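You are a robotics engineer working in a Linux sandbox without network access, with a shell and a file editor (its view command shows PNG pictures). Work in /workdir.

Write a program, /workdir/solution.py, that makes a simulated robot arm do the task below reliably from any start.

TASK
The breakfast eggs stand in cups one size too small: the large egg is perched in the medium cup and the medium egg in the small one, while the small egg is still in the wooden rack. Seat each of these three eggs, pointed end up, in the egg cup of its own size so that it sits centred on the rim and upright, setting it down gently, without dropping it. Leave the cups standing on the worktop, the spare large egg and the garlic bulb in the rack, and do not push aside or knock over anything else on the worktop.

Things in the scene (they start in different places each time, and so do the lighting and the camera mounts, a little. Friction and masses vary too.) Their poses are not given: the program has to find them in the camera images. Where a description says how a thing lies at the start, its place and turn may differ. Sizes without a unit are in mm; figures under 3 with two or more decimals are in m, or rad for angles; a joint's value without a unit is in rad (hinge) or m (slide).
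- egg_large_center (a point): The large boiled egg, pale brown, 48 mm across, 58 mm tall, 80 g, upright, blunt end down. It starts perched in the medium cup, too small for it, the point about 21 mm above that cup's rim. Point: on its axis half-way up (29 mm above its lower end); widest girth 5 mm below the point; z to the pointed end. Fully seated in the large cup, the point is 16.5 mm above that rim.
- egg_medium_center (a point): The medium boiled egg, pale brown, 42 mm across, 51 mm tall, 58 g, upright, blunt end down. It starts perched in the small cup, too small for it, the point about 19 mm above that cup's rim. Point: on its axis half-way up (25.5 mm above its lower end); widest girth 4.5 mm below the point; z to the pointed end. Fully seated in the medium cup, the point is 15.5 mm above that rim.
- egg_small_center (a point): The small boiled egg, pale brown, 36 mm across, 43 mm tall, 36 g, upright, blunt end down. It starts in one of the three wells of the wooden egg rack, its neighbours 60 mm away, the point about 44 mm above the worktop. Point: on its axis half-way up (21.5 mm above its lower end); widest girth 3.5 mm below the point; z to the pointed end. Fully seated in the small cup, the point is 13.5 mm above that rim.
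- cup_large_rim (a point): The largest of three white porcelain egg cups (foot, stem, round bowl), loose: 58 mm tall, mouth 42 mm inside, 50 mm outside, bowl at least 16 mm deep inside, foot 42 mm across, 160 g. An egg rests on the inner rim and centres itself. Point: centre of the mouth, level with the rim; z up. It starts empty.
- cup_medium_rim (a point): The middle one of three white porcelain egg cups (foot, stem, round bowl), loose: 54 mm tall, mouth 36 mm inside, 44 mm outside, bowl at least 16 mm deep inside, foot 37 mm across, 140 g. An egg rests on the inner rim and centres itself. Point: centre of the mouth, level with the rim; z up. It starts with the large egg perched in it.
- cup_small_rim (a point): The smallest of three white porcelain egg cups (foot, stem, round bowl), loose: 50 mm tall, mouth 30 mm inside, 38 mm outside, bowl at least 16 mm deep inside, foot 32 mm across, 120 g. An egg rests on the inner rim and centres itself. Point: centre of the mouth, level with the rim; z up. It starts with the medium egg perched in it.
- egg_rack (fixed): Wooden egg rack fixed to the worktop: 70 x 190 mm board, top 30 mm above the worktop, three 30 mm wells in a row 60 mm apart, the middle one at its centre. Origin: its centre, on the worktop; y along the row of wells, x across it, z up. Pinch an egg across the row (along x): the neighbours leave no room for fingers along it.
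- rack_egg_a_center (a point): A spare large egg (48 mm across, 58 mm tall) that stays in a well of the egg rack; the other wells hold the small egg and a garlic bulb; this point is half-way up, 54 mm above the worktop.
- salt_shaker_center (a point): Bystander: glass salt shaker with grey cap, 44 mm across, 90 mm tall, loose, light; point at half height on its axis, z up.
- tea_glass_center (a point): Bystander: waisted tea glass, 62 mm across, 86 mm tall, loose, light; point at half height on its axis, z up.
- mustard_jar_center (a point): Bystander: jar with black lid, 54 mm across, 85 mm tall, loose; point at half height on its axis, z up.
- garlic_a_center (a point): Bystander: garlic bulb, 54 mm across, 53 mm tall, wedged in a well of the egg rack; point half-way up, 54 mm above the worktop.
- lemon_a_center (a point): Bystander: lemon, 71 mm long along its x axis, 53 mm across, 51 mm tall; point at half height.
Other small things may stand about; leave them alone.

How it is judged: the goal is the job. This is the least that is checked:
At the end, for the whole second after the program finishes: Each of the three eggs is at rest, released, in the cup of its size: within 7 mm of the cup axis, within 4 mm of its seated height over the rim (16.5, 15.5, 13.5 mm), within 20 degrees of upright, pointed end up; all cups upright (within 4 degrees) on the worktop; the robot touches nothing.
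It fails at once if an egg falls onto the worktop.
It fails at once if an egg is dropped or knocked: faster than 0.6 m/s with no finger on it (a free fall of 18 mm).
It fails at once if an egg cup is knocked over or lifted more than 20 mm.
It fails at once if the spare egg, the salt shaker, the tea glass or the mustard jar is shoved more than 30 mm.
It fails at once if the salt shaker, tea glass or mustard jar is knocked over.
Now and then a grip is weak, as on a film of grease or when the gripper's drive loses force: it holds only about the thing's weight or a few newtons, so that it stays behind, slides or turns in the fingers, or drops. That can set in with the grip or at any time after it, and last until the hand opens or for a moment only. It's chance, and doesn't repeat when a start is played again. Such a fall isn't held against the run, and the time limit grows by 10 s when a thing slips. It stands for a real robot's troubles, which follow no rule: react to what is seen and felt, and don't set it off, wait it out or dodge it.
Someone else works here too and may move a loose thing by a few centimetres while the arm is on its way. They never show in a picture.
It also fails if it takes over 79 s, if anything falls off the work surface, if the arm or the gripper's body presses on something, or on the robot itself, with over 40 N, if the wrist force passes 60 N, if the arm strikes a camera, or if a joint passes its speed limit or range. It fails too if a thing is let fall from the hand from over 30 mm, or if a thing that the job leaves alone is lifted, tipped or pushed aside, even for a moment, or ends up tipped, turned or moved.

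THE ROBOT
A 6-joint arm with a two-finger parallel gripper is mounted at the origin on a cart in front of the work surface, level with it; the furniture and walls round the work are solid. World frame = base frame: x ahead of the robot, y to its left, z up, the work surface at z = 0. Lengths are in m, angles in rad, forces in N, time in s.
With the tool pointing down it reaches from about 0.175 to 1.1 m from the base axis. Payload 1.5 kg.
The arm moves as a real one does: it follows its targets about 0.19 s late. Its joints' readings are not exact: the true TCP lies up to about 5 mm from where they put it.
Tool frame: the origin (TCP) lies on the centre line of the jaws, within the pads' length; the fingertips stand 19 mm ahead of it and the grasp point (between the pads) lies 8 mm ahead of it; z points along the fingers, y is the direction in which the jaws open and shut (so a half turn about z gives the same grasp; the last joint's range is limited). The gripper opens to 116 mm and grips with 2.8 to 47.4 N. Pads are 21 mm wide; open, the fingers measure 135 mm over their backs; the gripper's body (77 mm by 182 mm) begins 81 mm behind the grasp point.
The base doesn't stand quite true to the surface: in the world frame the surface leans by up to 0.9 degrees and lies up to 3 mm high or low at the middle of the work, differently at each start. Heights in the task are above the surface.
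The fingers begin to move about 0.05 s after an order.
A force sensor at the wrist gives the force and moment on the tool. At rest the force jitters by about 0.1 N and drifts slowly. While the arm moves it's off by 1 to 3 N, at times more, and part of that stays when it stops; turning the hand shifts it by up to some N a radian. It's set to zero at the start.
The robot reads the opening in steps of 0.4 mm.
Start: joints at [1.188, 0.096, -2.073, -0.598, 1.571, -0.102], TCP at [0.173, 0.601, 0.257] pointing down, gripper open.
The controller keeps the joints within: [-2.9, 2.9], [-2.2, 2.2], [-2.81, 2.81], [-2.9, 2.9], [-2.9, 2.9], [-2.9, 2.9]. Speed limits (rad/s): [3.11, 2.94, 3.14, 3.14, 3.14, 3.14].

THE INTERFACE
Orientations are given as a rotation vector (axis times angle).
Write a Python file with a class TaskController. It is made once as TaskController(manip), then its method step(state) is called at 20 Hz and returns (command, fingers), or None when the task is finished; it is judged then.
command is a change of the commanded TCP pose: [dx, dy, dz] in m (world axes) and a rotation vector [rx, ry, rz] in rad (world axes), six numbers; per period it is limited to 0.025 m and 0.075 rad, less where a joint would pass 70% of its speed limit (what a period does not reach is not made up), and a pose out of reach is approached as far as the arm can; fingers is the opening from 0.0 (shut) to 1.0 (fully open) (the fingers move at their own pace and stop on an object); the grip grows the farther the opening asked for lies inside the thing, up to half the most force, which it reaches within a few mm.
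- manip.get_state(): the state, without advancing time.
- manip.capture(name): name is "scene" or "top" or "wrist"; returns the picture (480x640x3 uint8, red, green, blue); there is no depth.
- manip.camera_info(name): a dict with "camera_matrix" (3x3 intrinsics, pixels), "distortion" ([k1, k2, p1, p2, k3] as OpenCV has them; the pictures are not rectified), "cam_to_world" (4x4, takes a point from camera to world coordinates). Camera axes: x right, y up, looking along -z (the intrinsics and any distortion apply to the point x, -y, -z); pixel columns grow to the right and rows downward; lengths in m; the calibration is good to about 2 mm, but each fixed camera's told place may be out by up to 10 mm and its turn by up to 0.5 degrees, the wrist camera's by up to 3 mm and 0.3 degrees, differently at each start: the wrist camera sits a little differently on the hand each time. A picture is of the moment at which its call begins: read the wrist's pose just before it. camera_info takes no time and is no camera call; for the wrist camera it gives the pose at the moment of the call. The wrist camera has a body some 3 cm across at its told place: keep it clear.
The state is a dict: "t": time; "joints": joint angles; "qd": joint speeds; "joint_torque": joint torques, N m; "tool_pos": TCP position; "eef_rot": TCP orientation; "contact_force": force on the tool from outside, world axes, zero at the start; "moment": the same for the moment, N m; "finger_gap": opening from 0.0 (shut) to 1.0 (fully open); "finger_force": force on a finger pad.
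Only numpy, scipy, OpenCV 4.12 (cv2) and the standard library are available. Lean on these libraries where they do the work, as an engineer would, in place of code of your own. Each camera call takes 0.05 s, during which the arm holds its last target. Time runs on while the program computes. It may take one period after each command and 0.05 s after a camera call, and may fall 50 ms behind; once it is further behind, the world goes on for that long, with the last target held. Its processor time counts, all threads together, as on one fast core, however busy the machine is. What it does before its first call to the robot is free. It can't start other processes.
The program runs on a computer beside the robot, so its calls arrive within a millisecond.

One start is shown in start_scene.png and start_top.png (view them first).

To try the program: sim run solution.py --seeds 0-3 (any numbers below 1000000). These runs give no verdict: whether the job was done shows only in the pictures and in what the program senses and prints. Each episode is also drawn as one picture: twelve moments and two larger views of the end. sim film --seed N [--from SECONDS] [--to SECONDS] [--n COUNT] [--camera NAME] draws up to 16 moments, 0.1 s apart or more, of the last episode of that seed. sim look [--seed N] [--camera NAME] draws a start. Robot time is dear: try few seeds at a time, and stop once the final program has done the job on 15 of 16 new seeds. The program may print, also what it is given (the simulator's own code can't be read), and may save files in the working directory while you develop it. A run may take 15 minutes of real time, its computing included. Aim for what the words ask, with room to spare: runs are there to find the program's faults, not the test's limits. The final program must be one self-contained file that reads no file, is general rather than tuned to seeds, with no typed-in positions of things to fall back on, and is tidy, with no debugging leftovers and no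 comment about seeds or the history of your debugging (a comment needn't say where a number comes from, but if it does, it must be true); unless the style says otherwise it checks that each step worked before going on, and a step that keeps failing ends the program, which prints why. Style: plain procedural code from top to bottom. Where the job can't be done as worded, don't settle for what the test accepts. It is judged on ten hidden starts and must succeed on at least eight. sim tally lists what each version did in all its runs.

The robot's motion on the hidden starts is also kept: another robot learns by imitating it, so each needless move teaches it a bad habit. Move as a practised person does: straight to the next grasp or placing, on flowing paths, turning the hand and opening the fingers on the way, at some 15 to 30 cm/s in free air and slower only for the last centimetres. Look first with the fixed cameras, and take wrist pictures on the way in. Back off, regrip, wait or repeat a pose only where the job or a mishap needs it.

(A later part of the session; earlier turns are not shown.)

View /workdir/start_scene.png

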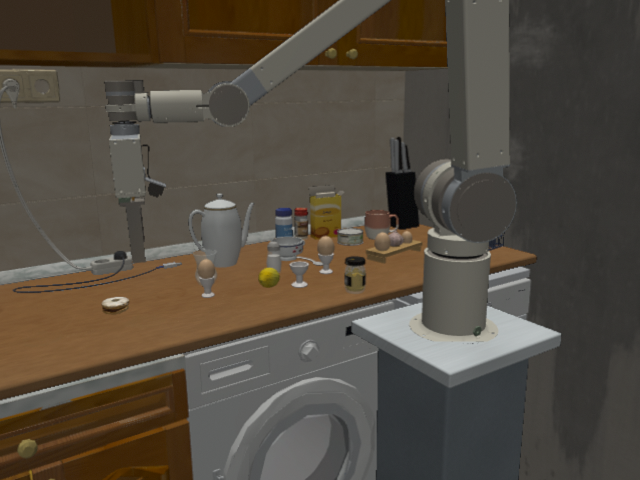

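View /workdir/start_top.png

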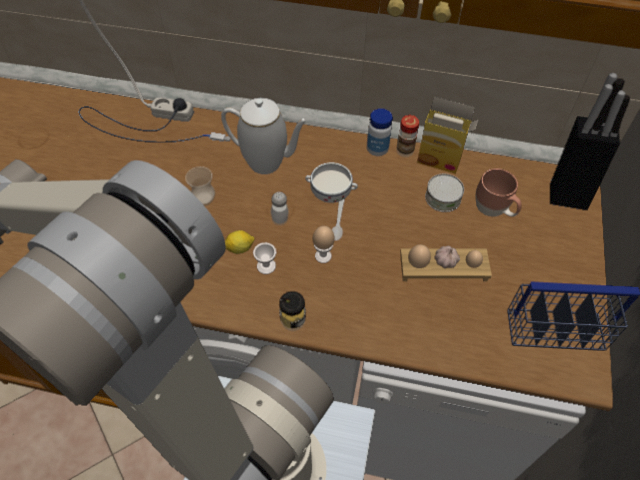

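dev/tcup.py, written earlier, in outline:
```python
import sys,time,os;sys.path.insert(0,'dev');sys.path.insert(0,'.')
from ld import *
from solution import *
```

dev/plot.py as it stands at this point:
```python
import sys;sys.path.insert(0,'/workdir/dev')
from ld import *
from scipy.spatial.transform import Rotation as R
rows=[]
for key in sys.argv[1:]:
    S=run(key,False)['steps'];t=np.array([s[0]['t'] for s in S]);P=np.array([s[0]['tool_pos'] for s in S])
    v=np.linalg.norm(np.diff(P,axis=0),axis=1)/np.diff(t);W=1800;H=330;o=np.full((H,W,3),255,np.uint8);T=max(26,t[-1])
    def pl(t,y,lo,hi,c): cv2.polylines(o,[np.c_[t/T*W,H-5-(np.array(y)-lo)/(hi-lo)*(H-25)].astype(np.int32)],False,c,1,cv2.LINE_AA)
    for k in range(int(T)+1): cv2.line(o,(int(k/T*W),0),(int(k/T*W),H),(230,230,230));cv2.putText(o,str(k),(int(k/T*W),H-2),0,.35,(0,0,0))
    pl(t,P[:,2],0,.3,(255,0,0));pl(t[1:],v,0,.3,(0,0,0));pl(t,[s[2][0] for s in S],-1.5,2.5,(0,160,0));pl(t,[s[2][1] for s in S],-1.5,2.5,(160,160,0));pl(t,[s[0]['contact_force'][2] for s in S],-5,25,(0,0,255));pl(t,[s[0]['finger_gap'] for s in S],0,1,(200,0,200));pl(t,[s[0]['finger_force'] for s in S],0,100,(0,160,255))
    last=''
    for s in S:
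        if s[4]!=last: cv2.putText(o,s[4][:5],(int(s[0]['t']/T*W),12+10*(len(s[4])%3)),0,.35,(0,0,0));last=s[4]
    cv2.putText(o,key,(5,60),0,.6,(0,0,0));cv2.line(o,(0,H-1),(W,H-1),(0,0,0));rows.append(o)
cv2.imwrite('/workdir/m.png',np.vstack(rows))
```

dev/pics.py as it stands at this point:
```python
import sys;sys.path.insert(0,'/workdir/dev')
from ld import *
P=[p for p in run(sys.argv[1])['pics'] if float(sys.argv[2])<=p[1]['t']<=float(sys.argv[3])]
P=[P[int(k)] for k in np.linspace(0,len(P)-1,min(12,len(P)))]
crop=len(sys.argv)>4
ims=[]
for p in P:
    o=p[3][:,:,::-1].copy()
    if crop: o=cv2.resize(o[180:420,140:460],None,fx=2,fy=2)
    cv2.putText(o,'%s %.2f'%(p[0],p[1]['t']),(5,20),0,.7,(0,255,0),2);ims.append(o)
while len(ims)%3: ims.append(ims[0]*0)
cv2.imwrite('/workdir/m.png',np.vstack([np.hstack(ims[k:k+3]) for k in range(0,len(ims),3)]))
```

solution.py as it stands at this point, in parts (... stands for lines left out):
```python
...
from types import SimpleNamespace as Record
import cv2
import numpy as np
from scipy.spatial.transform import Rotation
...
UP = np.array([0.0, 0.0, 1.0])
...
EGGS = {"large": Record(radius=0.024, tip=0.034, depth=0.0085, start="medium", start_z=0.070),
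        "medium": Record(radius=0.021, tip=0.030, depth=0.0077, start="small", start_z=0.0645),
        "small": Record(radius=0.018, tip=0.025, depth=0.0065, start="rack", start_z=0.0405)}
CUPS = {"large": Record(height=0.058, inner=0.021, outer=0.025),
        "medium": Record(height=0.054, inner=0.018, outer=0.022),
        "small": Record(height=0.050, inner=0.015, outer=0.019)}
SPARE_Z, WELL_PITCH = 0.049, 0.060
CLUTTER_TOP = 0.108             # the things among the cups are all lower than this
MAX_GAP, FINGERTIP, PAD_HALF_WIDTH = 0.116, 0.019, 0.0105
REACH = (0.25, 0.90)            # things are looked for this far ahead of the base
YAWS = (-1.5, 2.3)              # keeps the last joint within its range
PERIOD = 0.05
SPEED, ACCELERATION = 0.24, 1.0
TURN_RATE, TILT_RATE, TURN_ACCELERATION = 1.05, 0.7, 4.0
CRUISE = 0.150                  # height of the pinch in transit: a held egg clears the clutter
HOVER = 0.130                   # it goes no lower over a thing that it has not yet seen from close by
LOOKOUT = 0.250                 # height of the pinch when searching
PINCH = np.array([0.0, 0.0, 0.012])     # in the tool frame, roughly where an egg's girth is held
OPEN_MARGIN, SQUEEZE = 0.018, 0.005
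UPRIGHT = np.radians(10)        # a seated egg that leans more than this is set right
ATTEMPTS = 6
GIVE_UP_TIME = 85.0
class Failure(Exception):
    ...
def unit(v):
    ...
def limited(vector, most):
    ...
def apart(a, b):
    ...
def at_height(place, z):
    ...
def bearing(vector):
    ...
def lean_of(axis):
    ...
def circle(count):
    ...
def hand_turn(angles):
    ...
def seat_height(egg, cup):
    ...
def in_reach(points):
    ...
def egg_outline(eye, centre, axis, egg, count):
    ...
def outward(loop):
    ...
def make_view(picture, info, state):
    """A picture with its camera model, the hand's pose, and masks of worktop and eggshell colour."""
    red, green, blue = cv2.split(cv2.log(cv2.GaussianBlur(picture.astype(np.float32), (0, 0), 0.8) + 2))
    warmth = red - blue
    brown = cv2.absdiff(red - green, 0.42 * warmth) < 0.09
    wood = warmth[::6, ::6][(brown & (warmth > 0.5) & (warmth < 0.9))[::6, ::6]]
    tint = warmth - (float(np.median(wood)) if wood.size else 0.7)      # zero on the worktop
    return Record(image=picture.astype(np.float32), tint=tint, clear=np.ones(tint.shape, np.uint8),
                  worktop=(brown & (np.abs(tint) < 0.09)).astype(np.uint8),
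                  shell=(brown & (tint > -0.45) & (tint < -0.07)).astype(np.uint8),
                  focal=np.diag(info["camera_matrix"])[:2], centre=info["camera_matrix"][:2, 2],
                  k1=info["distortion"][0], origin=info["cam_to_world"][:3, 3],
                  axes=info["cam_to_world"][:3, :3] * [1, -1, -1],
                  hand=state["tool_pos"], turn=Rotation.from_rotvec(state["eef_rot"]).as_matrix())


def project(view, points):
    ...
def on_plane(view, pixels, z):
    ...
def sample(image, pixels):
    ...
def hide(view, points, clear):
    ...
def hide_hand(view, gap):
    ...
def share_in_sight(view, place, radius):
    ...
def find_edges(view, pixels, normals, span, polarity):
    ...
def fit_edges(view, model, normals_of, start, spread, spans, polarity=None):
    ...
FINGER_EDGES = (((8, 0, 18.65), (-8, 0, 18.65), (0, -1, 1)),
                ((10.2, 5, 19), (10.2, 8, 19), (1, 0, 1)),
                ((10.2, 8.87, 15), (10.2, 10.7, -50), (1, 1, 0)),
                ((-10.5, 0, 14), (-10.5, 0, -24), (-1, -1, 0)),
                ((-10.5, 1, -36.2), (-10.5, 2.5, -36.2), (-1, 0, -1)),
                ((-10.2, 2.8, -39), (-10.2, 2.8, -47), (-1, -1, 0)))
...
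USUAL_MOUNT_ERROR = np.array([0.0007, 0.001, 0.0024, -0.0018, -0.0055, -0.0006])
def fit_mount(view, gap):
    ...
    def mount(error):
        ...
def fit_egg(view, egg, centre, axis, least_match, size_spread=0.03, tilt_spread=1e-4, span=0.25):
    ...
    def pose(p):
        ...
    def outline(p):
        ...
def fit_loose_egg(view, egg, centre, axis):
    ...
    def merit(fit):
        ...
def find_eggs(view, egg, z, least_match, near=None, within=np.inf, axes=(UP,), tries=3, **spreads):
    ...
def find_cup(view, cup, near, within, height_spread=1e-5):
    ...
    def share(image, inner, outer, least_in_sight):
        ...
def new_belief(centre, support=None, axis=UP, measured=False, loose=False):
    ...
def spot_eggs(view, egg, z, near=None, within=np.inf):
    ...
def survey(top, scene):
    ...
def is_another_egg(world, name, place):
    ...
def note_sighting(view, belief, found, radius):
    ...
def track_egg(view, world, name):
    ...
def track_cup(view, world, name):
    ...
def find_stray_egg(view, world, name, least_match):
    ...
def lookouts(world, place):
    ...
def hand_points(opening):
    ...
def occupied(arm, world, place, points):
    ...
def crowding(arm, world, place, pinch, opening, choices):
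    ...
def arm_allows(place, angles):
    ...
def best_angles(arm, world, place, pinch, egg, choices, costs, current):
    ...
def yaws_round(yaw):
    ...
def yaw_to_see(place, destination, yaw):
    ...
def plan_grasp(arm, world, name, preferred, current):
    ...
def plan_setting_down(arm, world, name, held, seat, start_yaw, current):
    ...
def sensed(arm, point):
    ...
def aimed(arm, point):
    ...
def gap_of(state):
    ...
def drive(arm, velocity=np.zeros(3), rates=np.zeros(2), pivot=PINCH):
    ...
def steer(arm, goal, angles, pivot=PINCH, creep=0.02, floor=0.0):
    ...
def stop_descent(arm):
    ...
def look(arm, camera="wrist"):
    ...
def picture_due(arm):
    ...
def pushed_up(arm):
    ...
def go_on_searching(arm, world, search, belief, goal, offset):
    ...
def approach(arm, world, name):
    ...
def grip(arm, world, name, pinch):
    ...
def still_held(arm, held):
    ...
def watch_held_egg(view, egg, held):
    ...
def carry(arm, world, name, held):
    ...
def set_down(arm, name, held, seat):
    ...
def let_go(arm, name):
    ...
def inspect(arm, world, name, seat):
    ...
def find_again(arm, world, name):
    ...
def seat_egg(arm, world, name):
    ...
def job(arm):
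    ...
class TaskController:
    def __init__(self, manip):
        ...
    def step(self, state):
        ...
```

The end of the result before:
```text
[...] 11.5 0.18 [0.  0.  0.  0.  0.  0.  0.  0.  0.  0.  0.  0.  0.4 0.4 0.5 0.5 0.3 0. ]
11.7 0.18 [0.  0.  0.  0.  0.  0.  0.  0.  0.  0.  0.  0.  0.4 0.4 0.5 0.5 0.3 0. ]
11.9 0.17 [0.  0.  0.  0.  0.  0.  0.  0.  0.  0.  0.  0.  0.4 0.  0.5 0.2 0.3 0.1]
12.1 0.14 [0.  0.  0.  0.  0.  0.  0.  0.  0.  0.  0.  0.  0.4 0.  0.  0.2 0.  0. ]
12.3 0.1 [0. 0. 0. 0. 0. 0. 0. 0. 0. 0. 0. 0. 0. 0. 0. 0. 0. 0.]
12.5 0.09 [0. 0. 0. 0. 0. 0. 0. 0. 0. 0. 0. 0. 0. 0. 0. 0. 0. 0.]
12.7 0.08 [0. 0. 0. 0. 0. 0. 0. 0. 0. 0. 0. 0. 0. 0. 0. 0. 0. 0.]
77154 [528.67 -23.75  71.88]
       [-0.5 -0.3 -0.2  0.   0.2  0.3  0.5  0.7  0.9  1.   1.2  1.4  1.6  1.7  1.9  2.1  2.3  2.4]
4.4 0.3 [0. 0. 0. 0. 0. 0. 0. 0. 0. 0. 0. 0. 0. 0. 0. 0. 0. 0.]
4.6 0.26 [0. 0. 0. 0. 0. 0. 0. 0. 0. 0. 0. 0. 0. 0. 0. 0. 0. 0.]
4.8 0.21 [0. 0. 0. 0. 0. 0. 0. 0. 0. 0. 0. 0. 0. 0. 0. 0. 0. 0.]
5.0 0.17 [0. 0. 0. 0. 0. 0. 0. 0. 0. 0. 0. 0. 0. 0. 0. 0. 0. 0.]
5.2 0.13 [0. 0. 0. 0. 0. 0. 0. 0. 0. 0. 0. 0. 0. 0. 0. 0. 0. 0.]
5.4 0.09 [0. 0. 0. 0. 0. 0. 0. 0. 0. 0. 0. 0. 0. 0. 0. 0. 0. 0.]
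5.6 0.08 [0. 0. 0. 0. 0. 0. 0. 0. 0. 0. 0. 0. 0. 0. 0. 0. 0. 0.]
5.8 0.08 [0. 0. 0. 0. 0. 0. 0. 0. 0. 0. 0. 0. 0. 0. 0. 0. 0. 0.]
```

```bash
cd /workdir; sed -i 's/worktop=(brown & (np.abs(tint) < 0.09)).astype(np.uint8),/worktop=cv2.erode((brown \& (np.abs(tint) < 0.09)).astype(np.uint8), np.ones((5, 5))),/' solution.py; cat > dev/tocc.py <<'E'
from tcup import *
tiles=[]
for key in sys.argv[1:]:
    L=run(key);S=L['steps'];ev=[S[k][0] for k in range(1,len(S)) if S[k][4] in('grip','set_down') and S[k-1][4]!=S[k][4] and S[k][0]['tool_pos'][2]>.065][:5]
    V=[(s['t'],v) for c,s,v in views(L['pics']) if c=='wrist'];row=[]
    for st in ev:
        arm=Record(views=[])
        for t,v in V:
            if t<st['t']-.8 and(not arm.views or np.linalg.norm(v.origin - arm.views[-1].origin) > 0.025): arm.views.append(v)
        place=st['tool_pos']-.011*UP;g=np.arange(-.14,.14,.002);P=place*[1,1,0]+np.stack([*np.meshgrid(g,g),np.full((len(g),)*2,.065)],-1)
        o=occupied(arm,Record(cups={},eggs={}),place,P.reshape(-1,3)).reshape(len(g),-1)
        d=apart(P,place)[o];im=cv2.resize(np.dstack([255-o*160]*3).astype(np.uint8),None,fx=2,fy=2,interpolation=0)
        M=Rotation.from_rotvec(st['eef_rot']).as_matrix()
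        for sg in(1,-1): cv2.polylines(im,[((np.array([[x,sg*y,0] for x,y in((-10.5,33),(10.5,33),(10.5,43),(-10.5,43))])@M.T)[:,:2]+140).astype(np.int32)],True,(0,0,255))
        cv2.circle(im,(140,140),24,(255,0,0));cv2.putText(im,'%s %.1f min %.0f'%(key,st['t'],d.min()*1e3 if len(d) else 0),(3,12),0,.45,(0,0,0));cv2.rectangle(im,(0,0),(279,279),(0,0,0));row.append(im)
    tiles.append(np.hstack(row+[row[0]*0]*(5-len(row))))
cv2.imwrite('m.png',np.vstack(tiles))
E
python3 dev/tocc.py 78844 77154 80581 81173 81306 79602 80383
```

View /workdir/m.png

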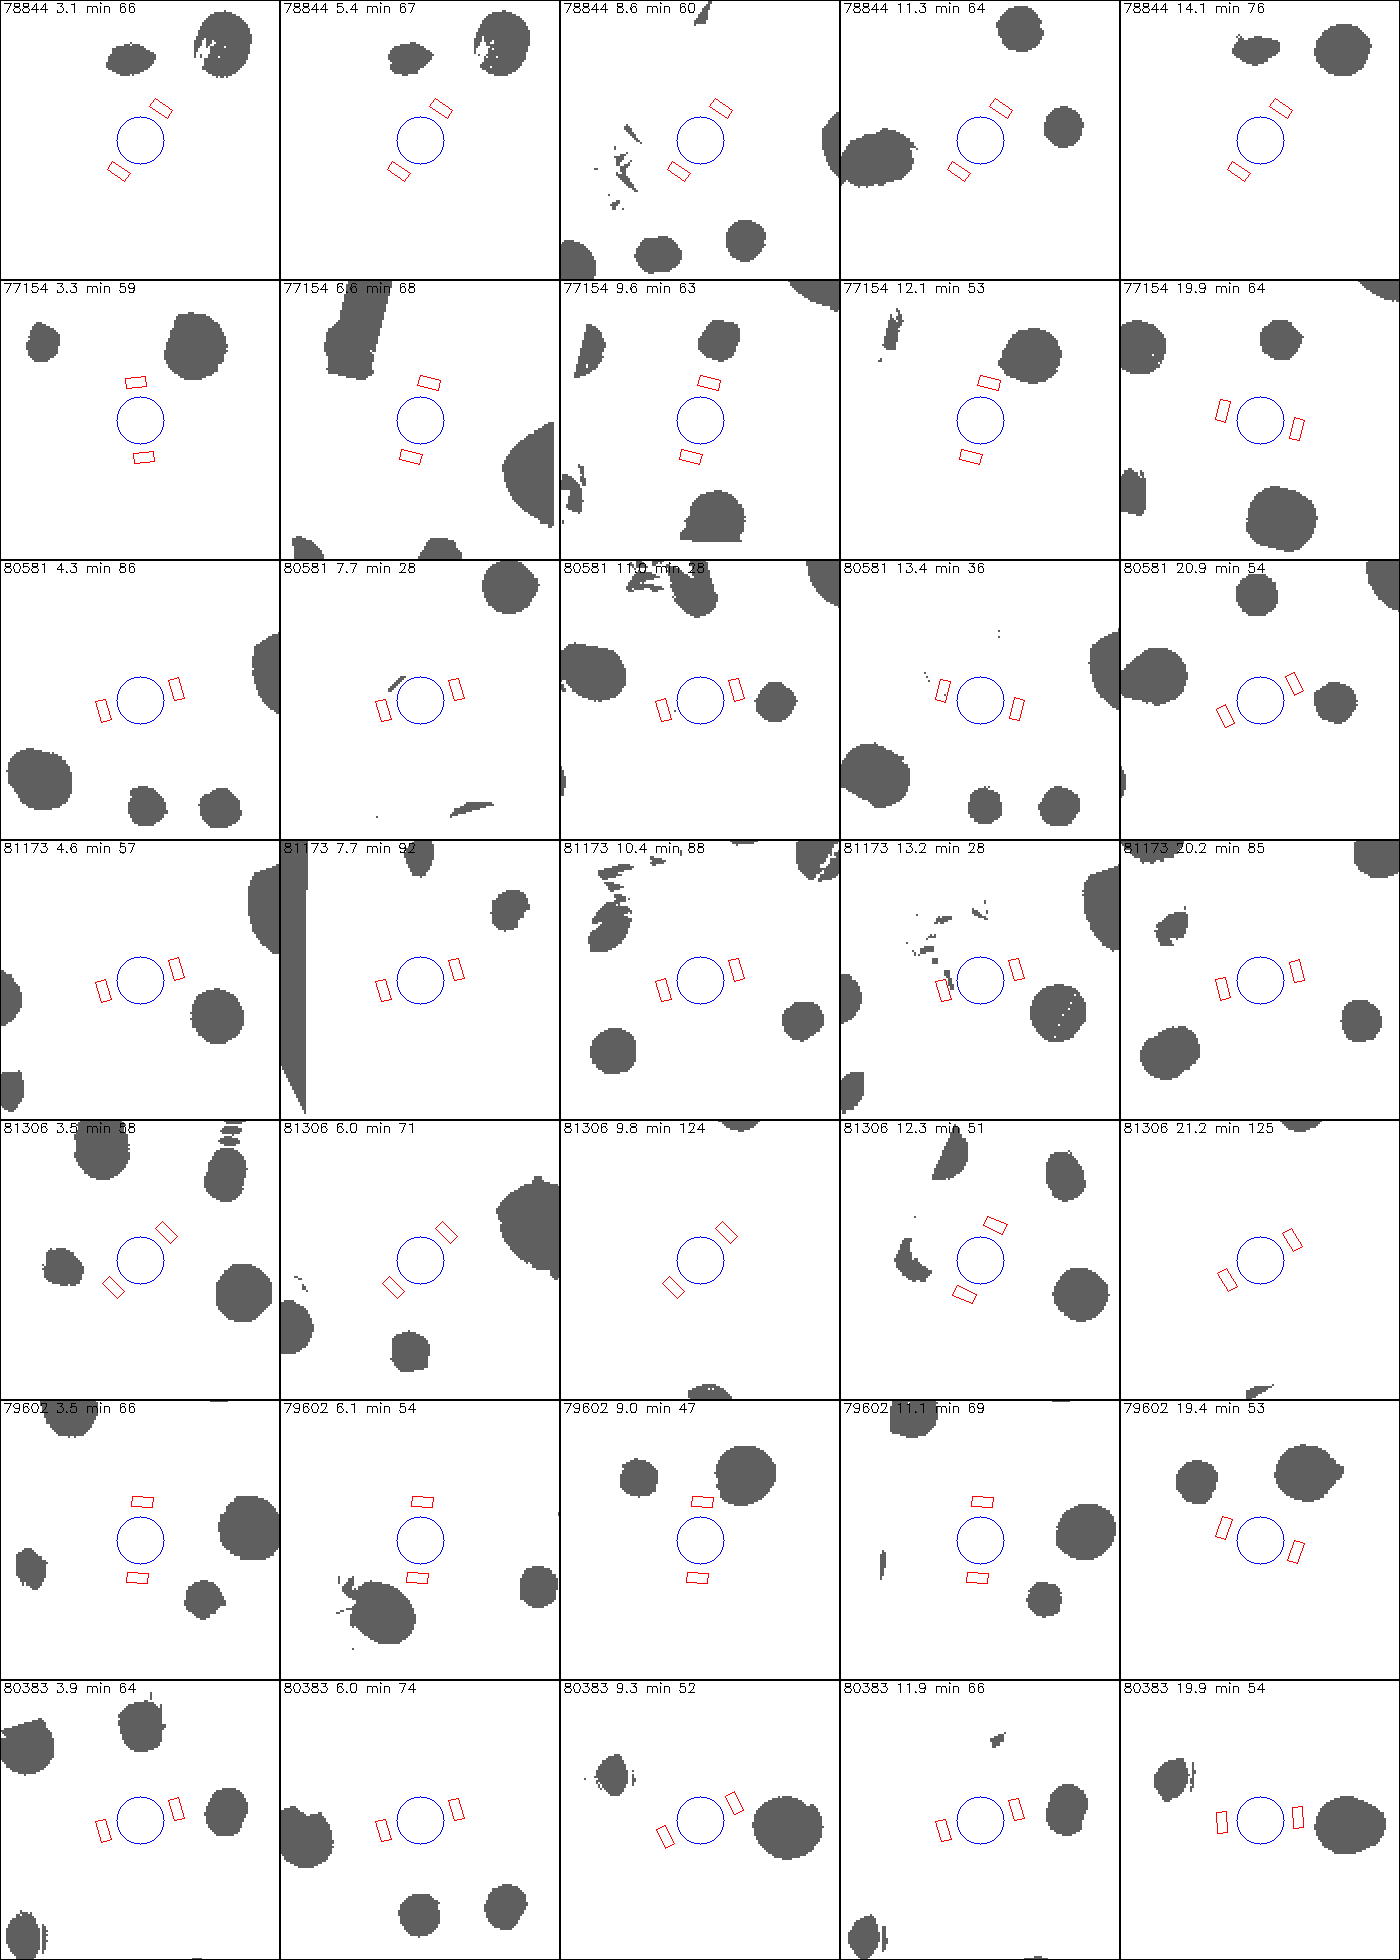

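```bash
cd /workdir; cat > dev/inject.py <<'E'


_TC2=TaskController
class TaskController(_TC2):
    n=0;t0=None;last=''
    def step(s,st):
        r=_TC2.step(s,st)
        if r is None: return r
        held=st['finger_force']>10
        if held and not s.last: s.n+=1; s.tg=st['t']
        s.last=held
        if s.t0 is None and s.n==WHICH and st['t']-s.tg>DELAY: s.t0=st['t'];print('inject drop at',round(st['t'],2),st['tool_pos'].round(3))
        if s.t0 is not None and st['t']-s.t0<.16: return r[0],r[1]+.07
        if s.t0 is not None and st['t']-s.t0<.5: return r
        return r
E
cat > dev/drop.sh <<'E'
cd /workdir; (cat solution.py dev/logger.py; echo "WHICH=$2;DELAY=$3"; cat dev/inject.py) > dev/tryd.py; sim run dev/tryd.py --seeds $1 | grep -v "^1 run"
E
sh dev/drop.sh 7 3 1.6; sh dev/drop.sh 6 1 1.0
```

```text
seed 7: ran (23.66 s, 0.16 s of it while the program computed)
  peaks (forces smoothed over 0.04 s; joint_speed as a share of its limit): {'wrist_N': 3.57, 'joint_speed': 0.35}
  printed:
    log 81306
    All three eggs are seated.
seed 7 drawn, picture: /workdir/pics/film_28_7.png
seed 6: ran (27.73 s, 0.68 s of it while the program computed)
  peaks (forces smoothed over 0.04 s; joint_speed as a share of its limit): {'wrist_N': 3.15, 'joint_speed': 0.49}
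  printed:
    log 77154
    inject drop at 4.46 [0.501 0.259 0.164]
    The large egg has slipped from the fingers.
    All three eggs are seated.
seed 6 drawn, picture: /workdir/pics/film_29_6.png
```

```bash
cd /workdir; python3 dev/plot.py 81306 77154; cp m.png m2.png; python3 dev/pics.py 77154 4.3 13.5
```

View /workdir/m.png

View /workdir/m2.png

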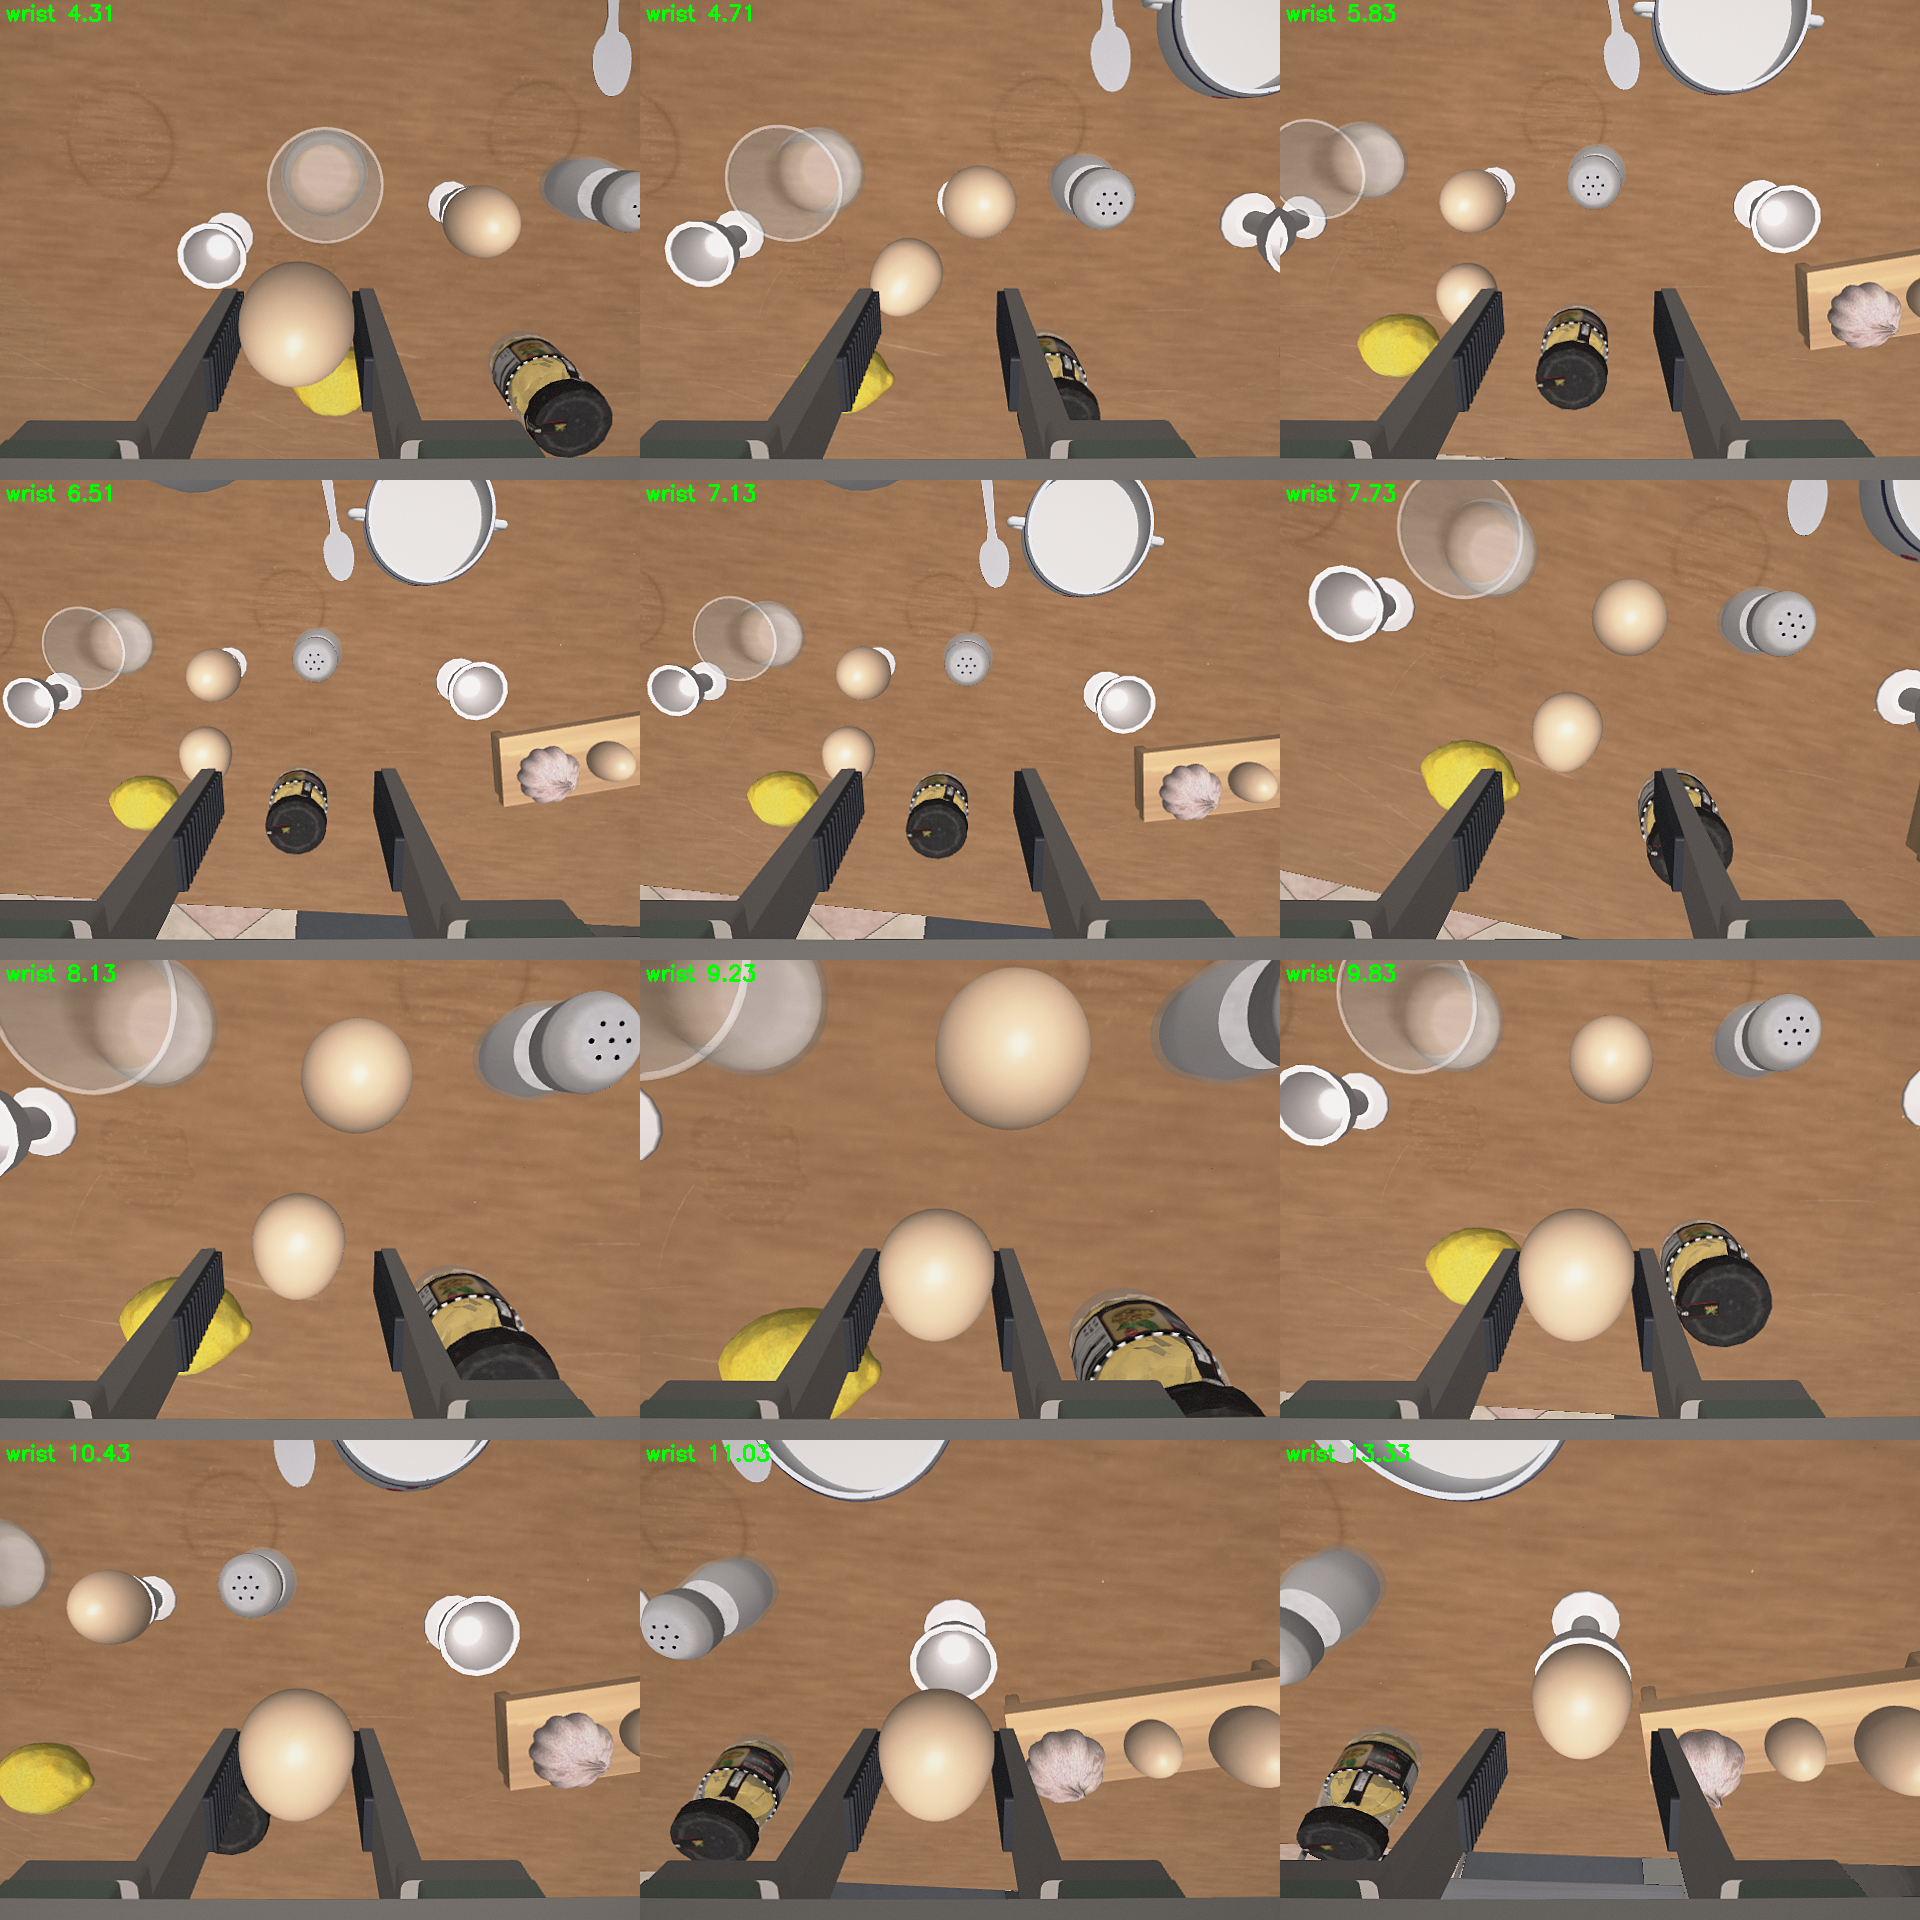

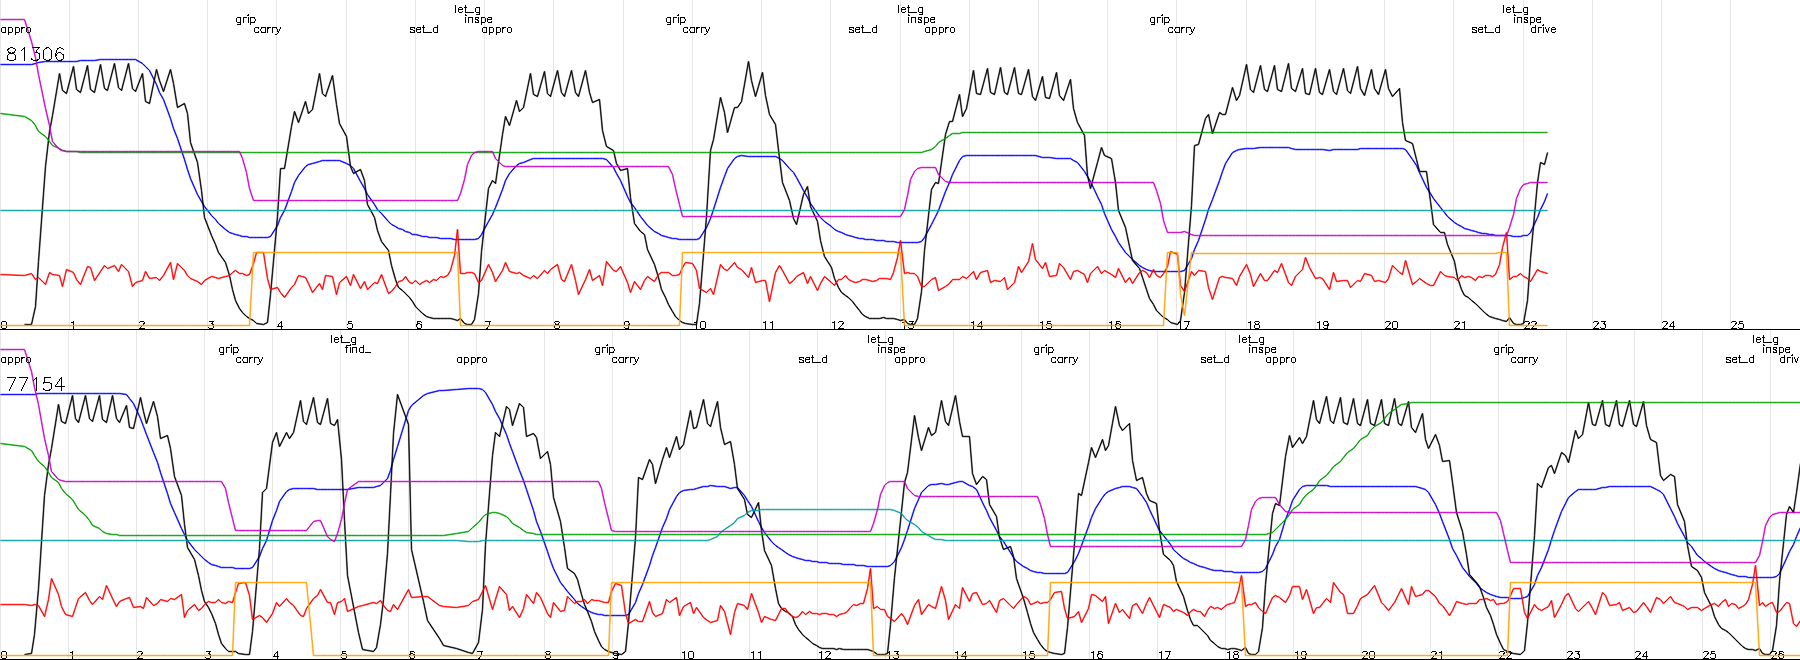

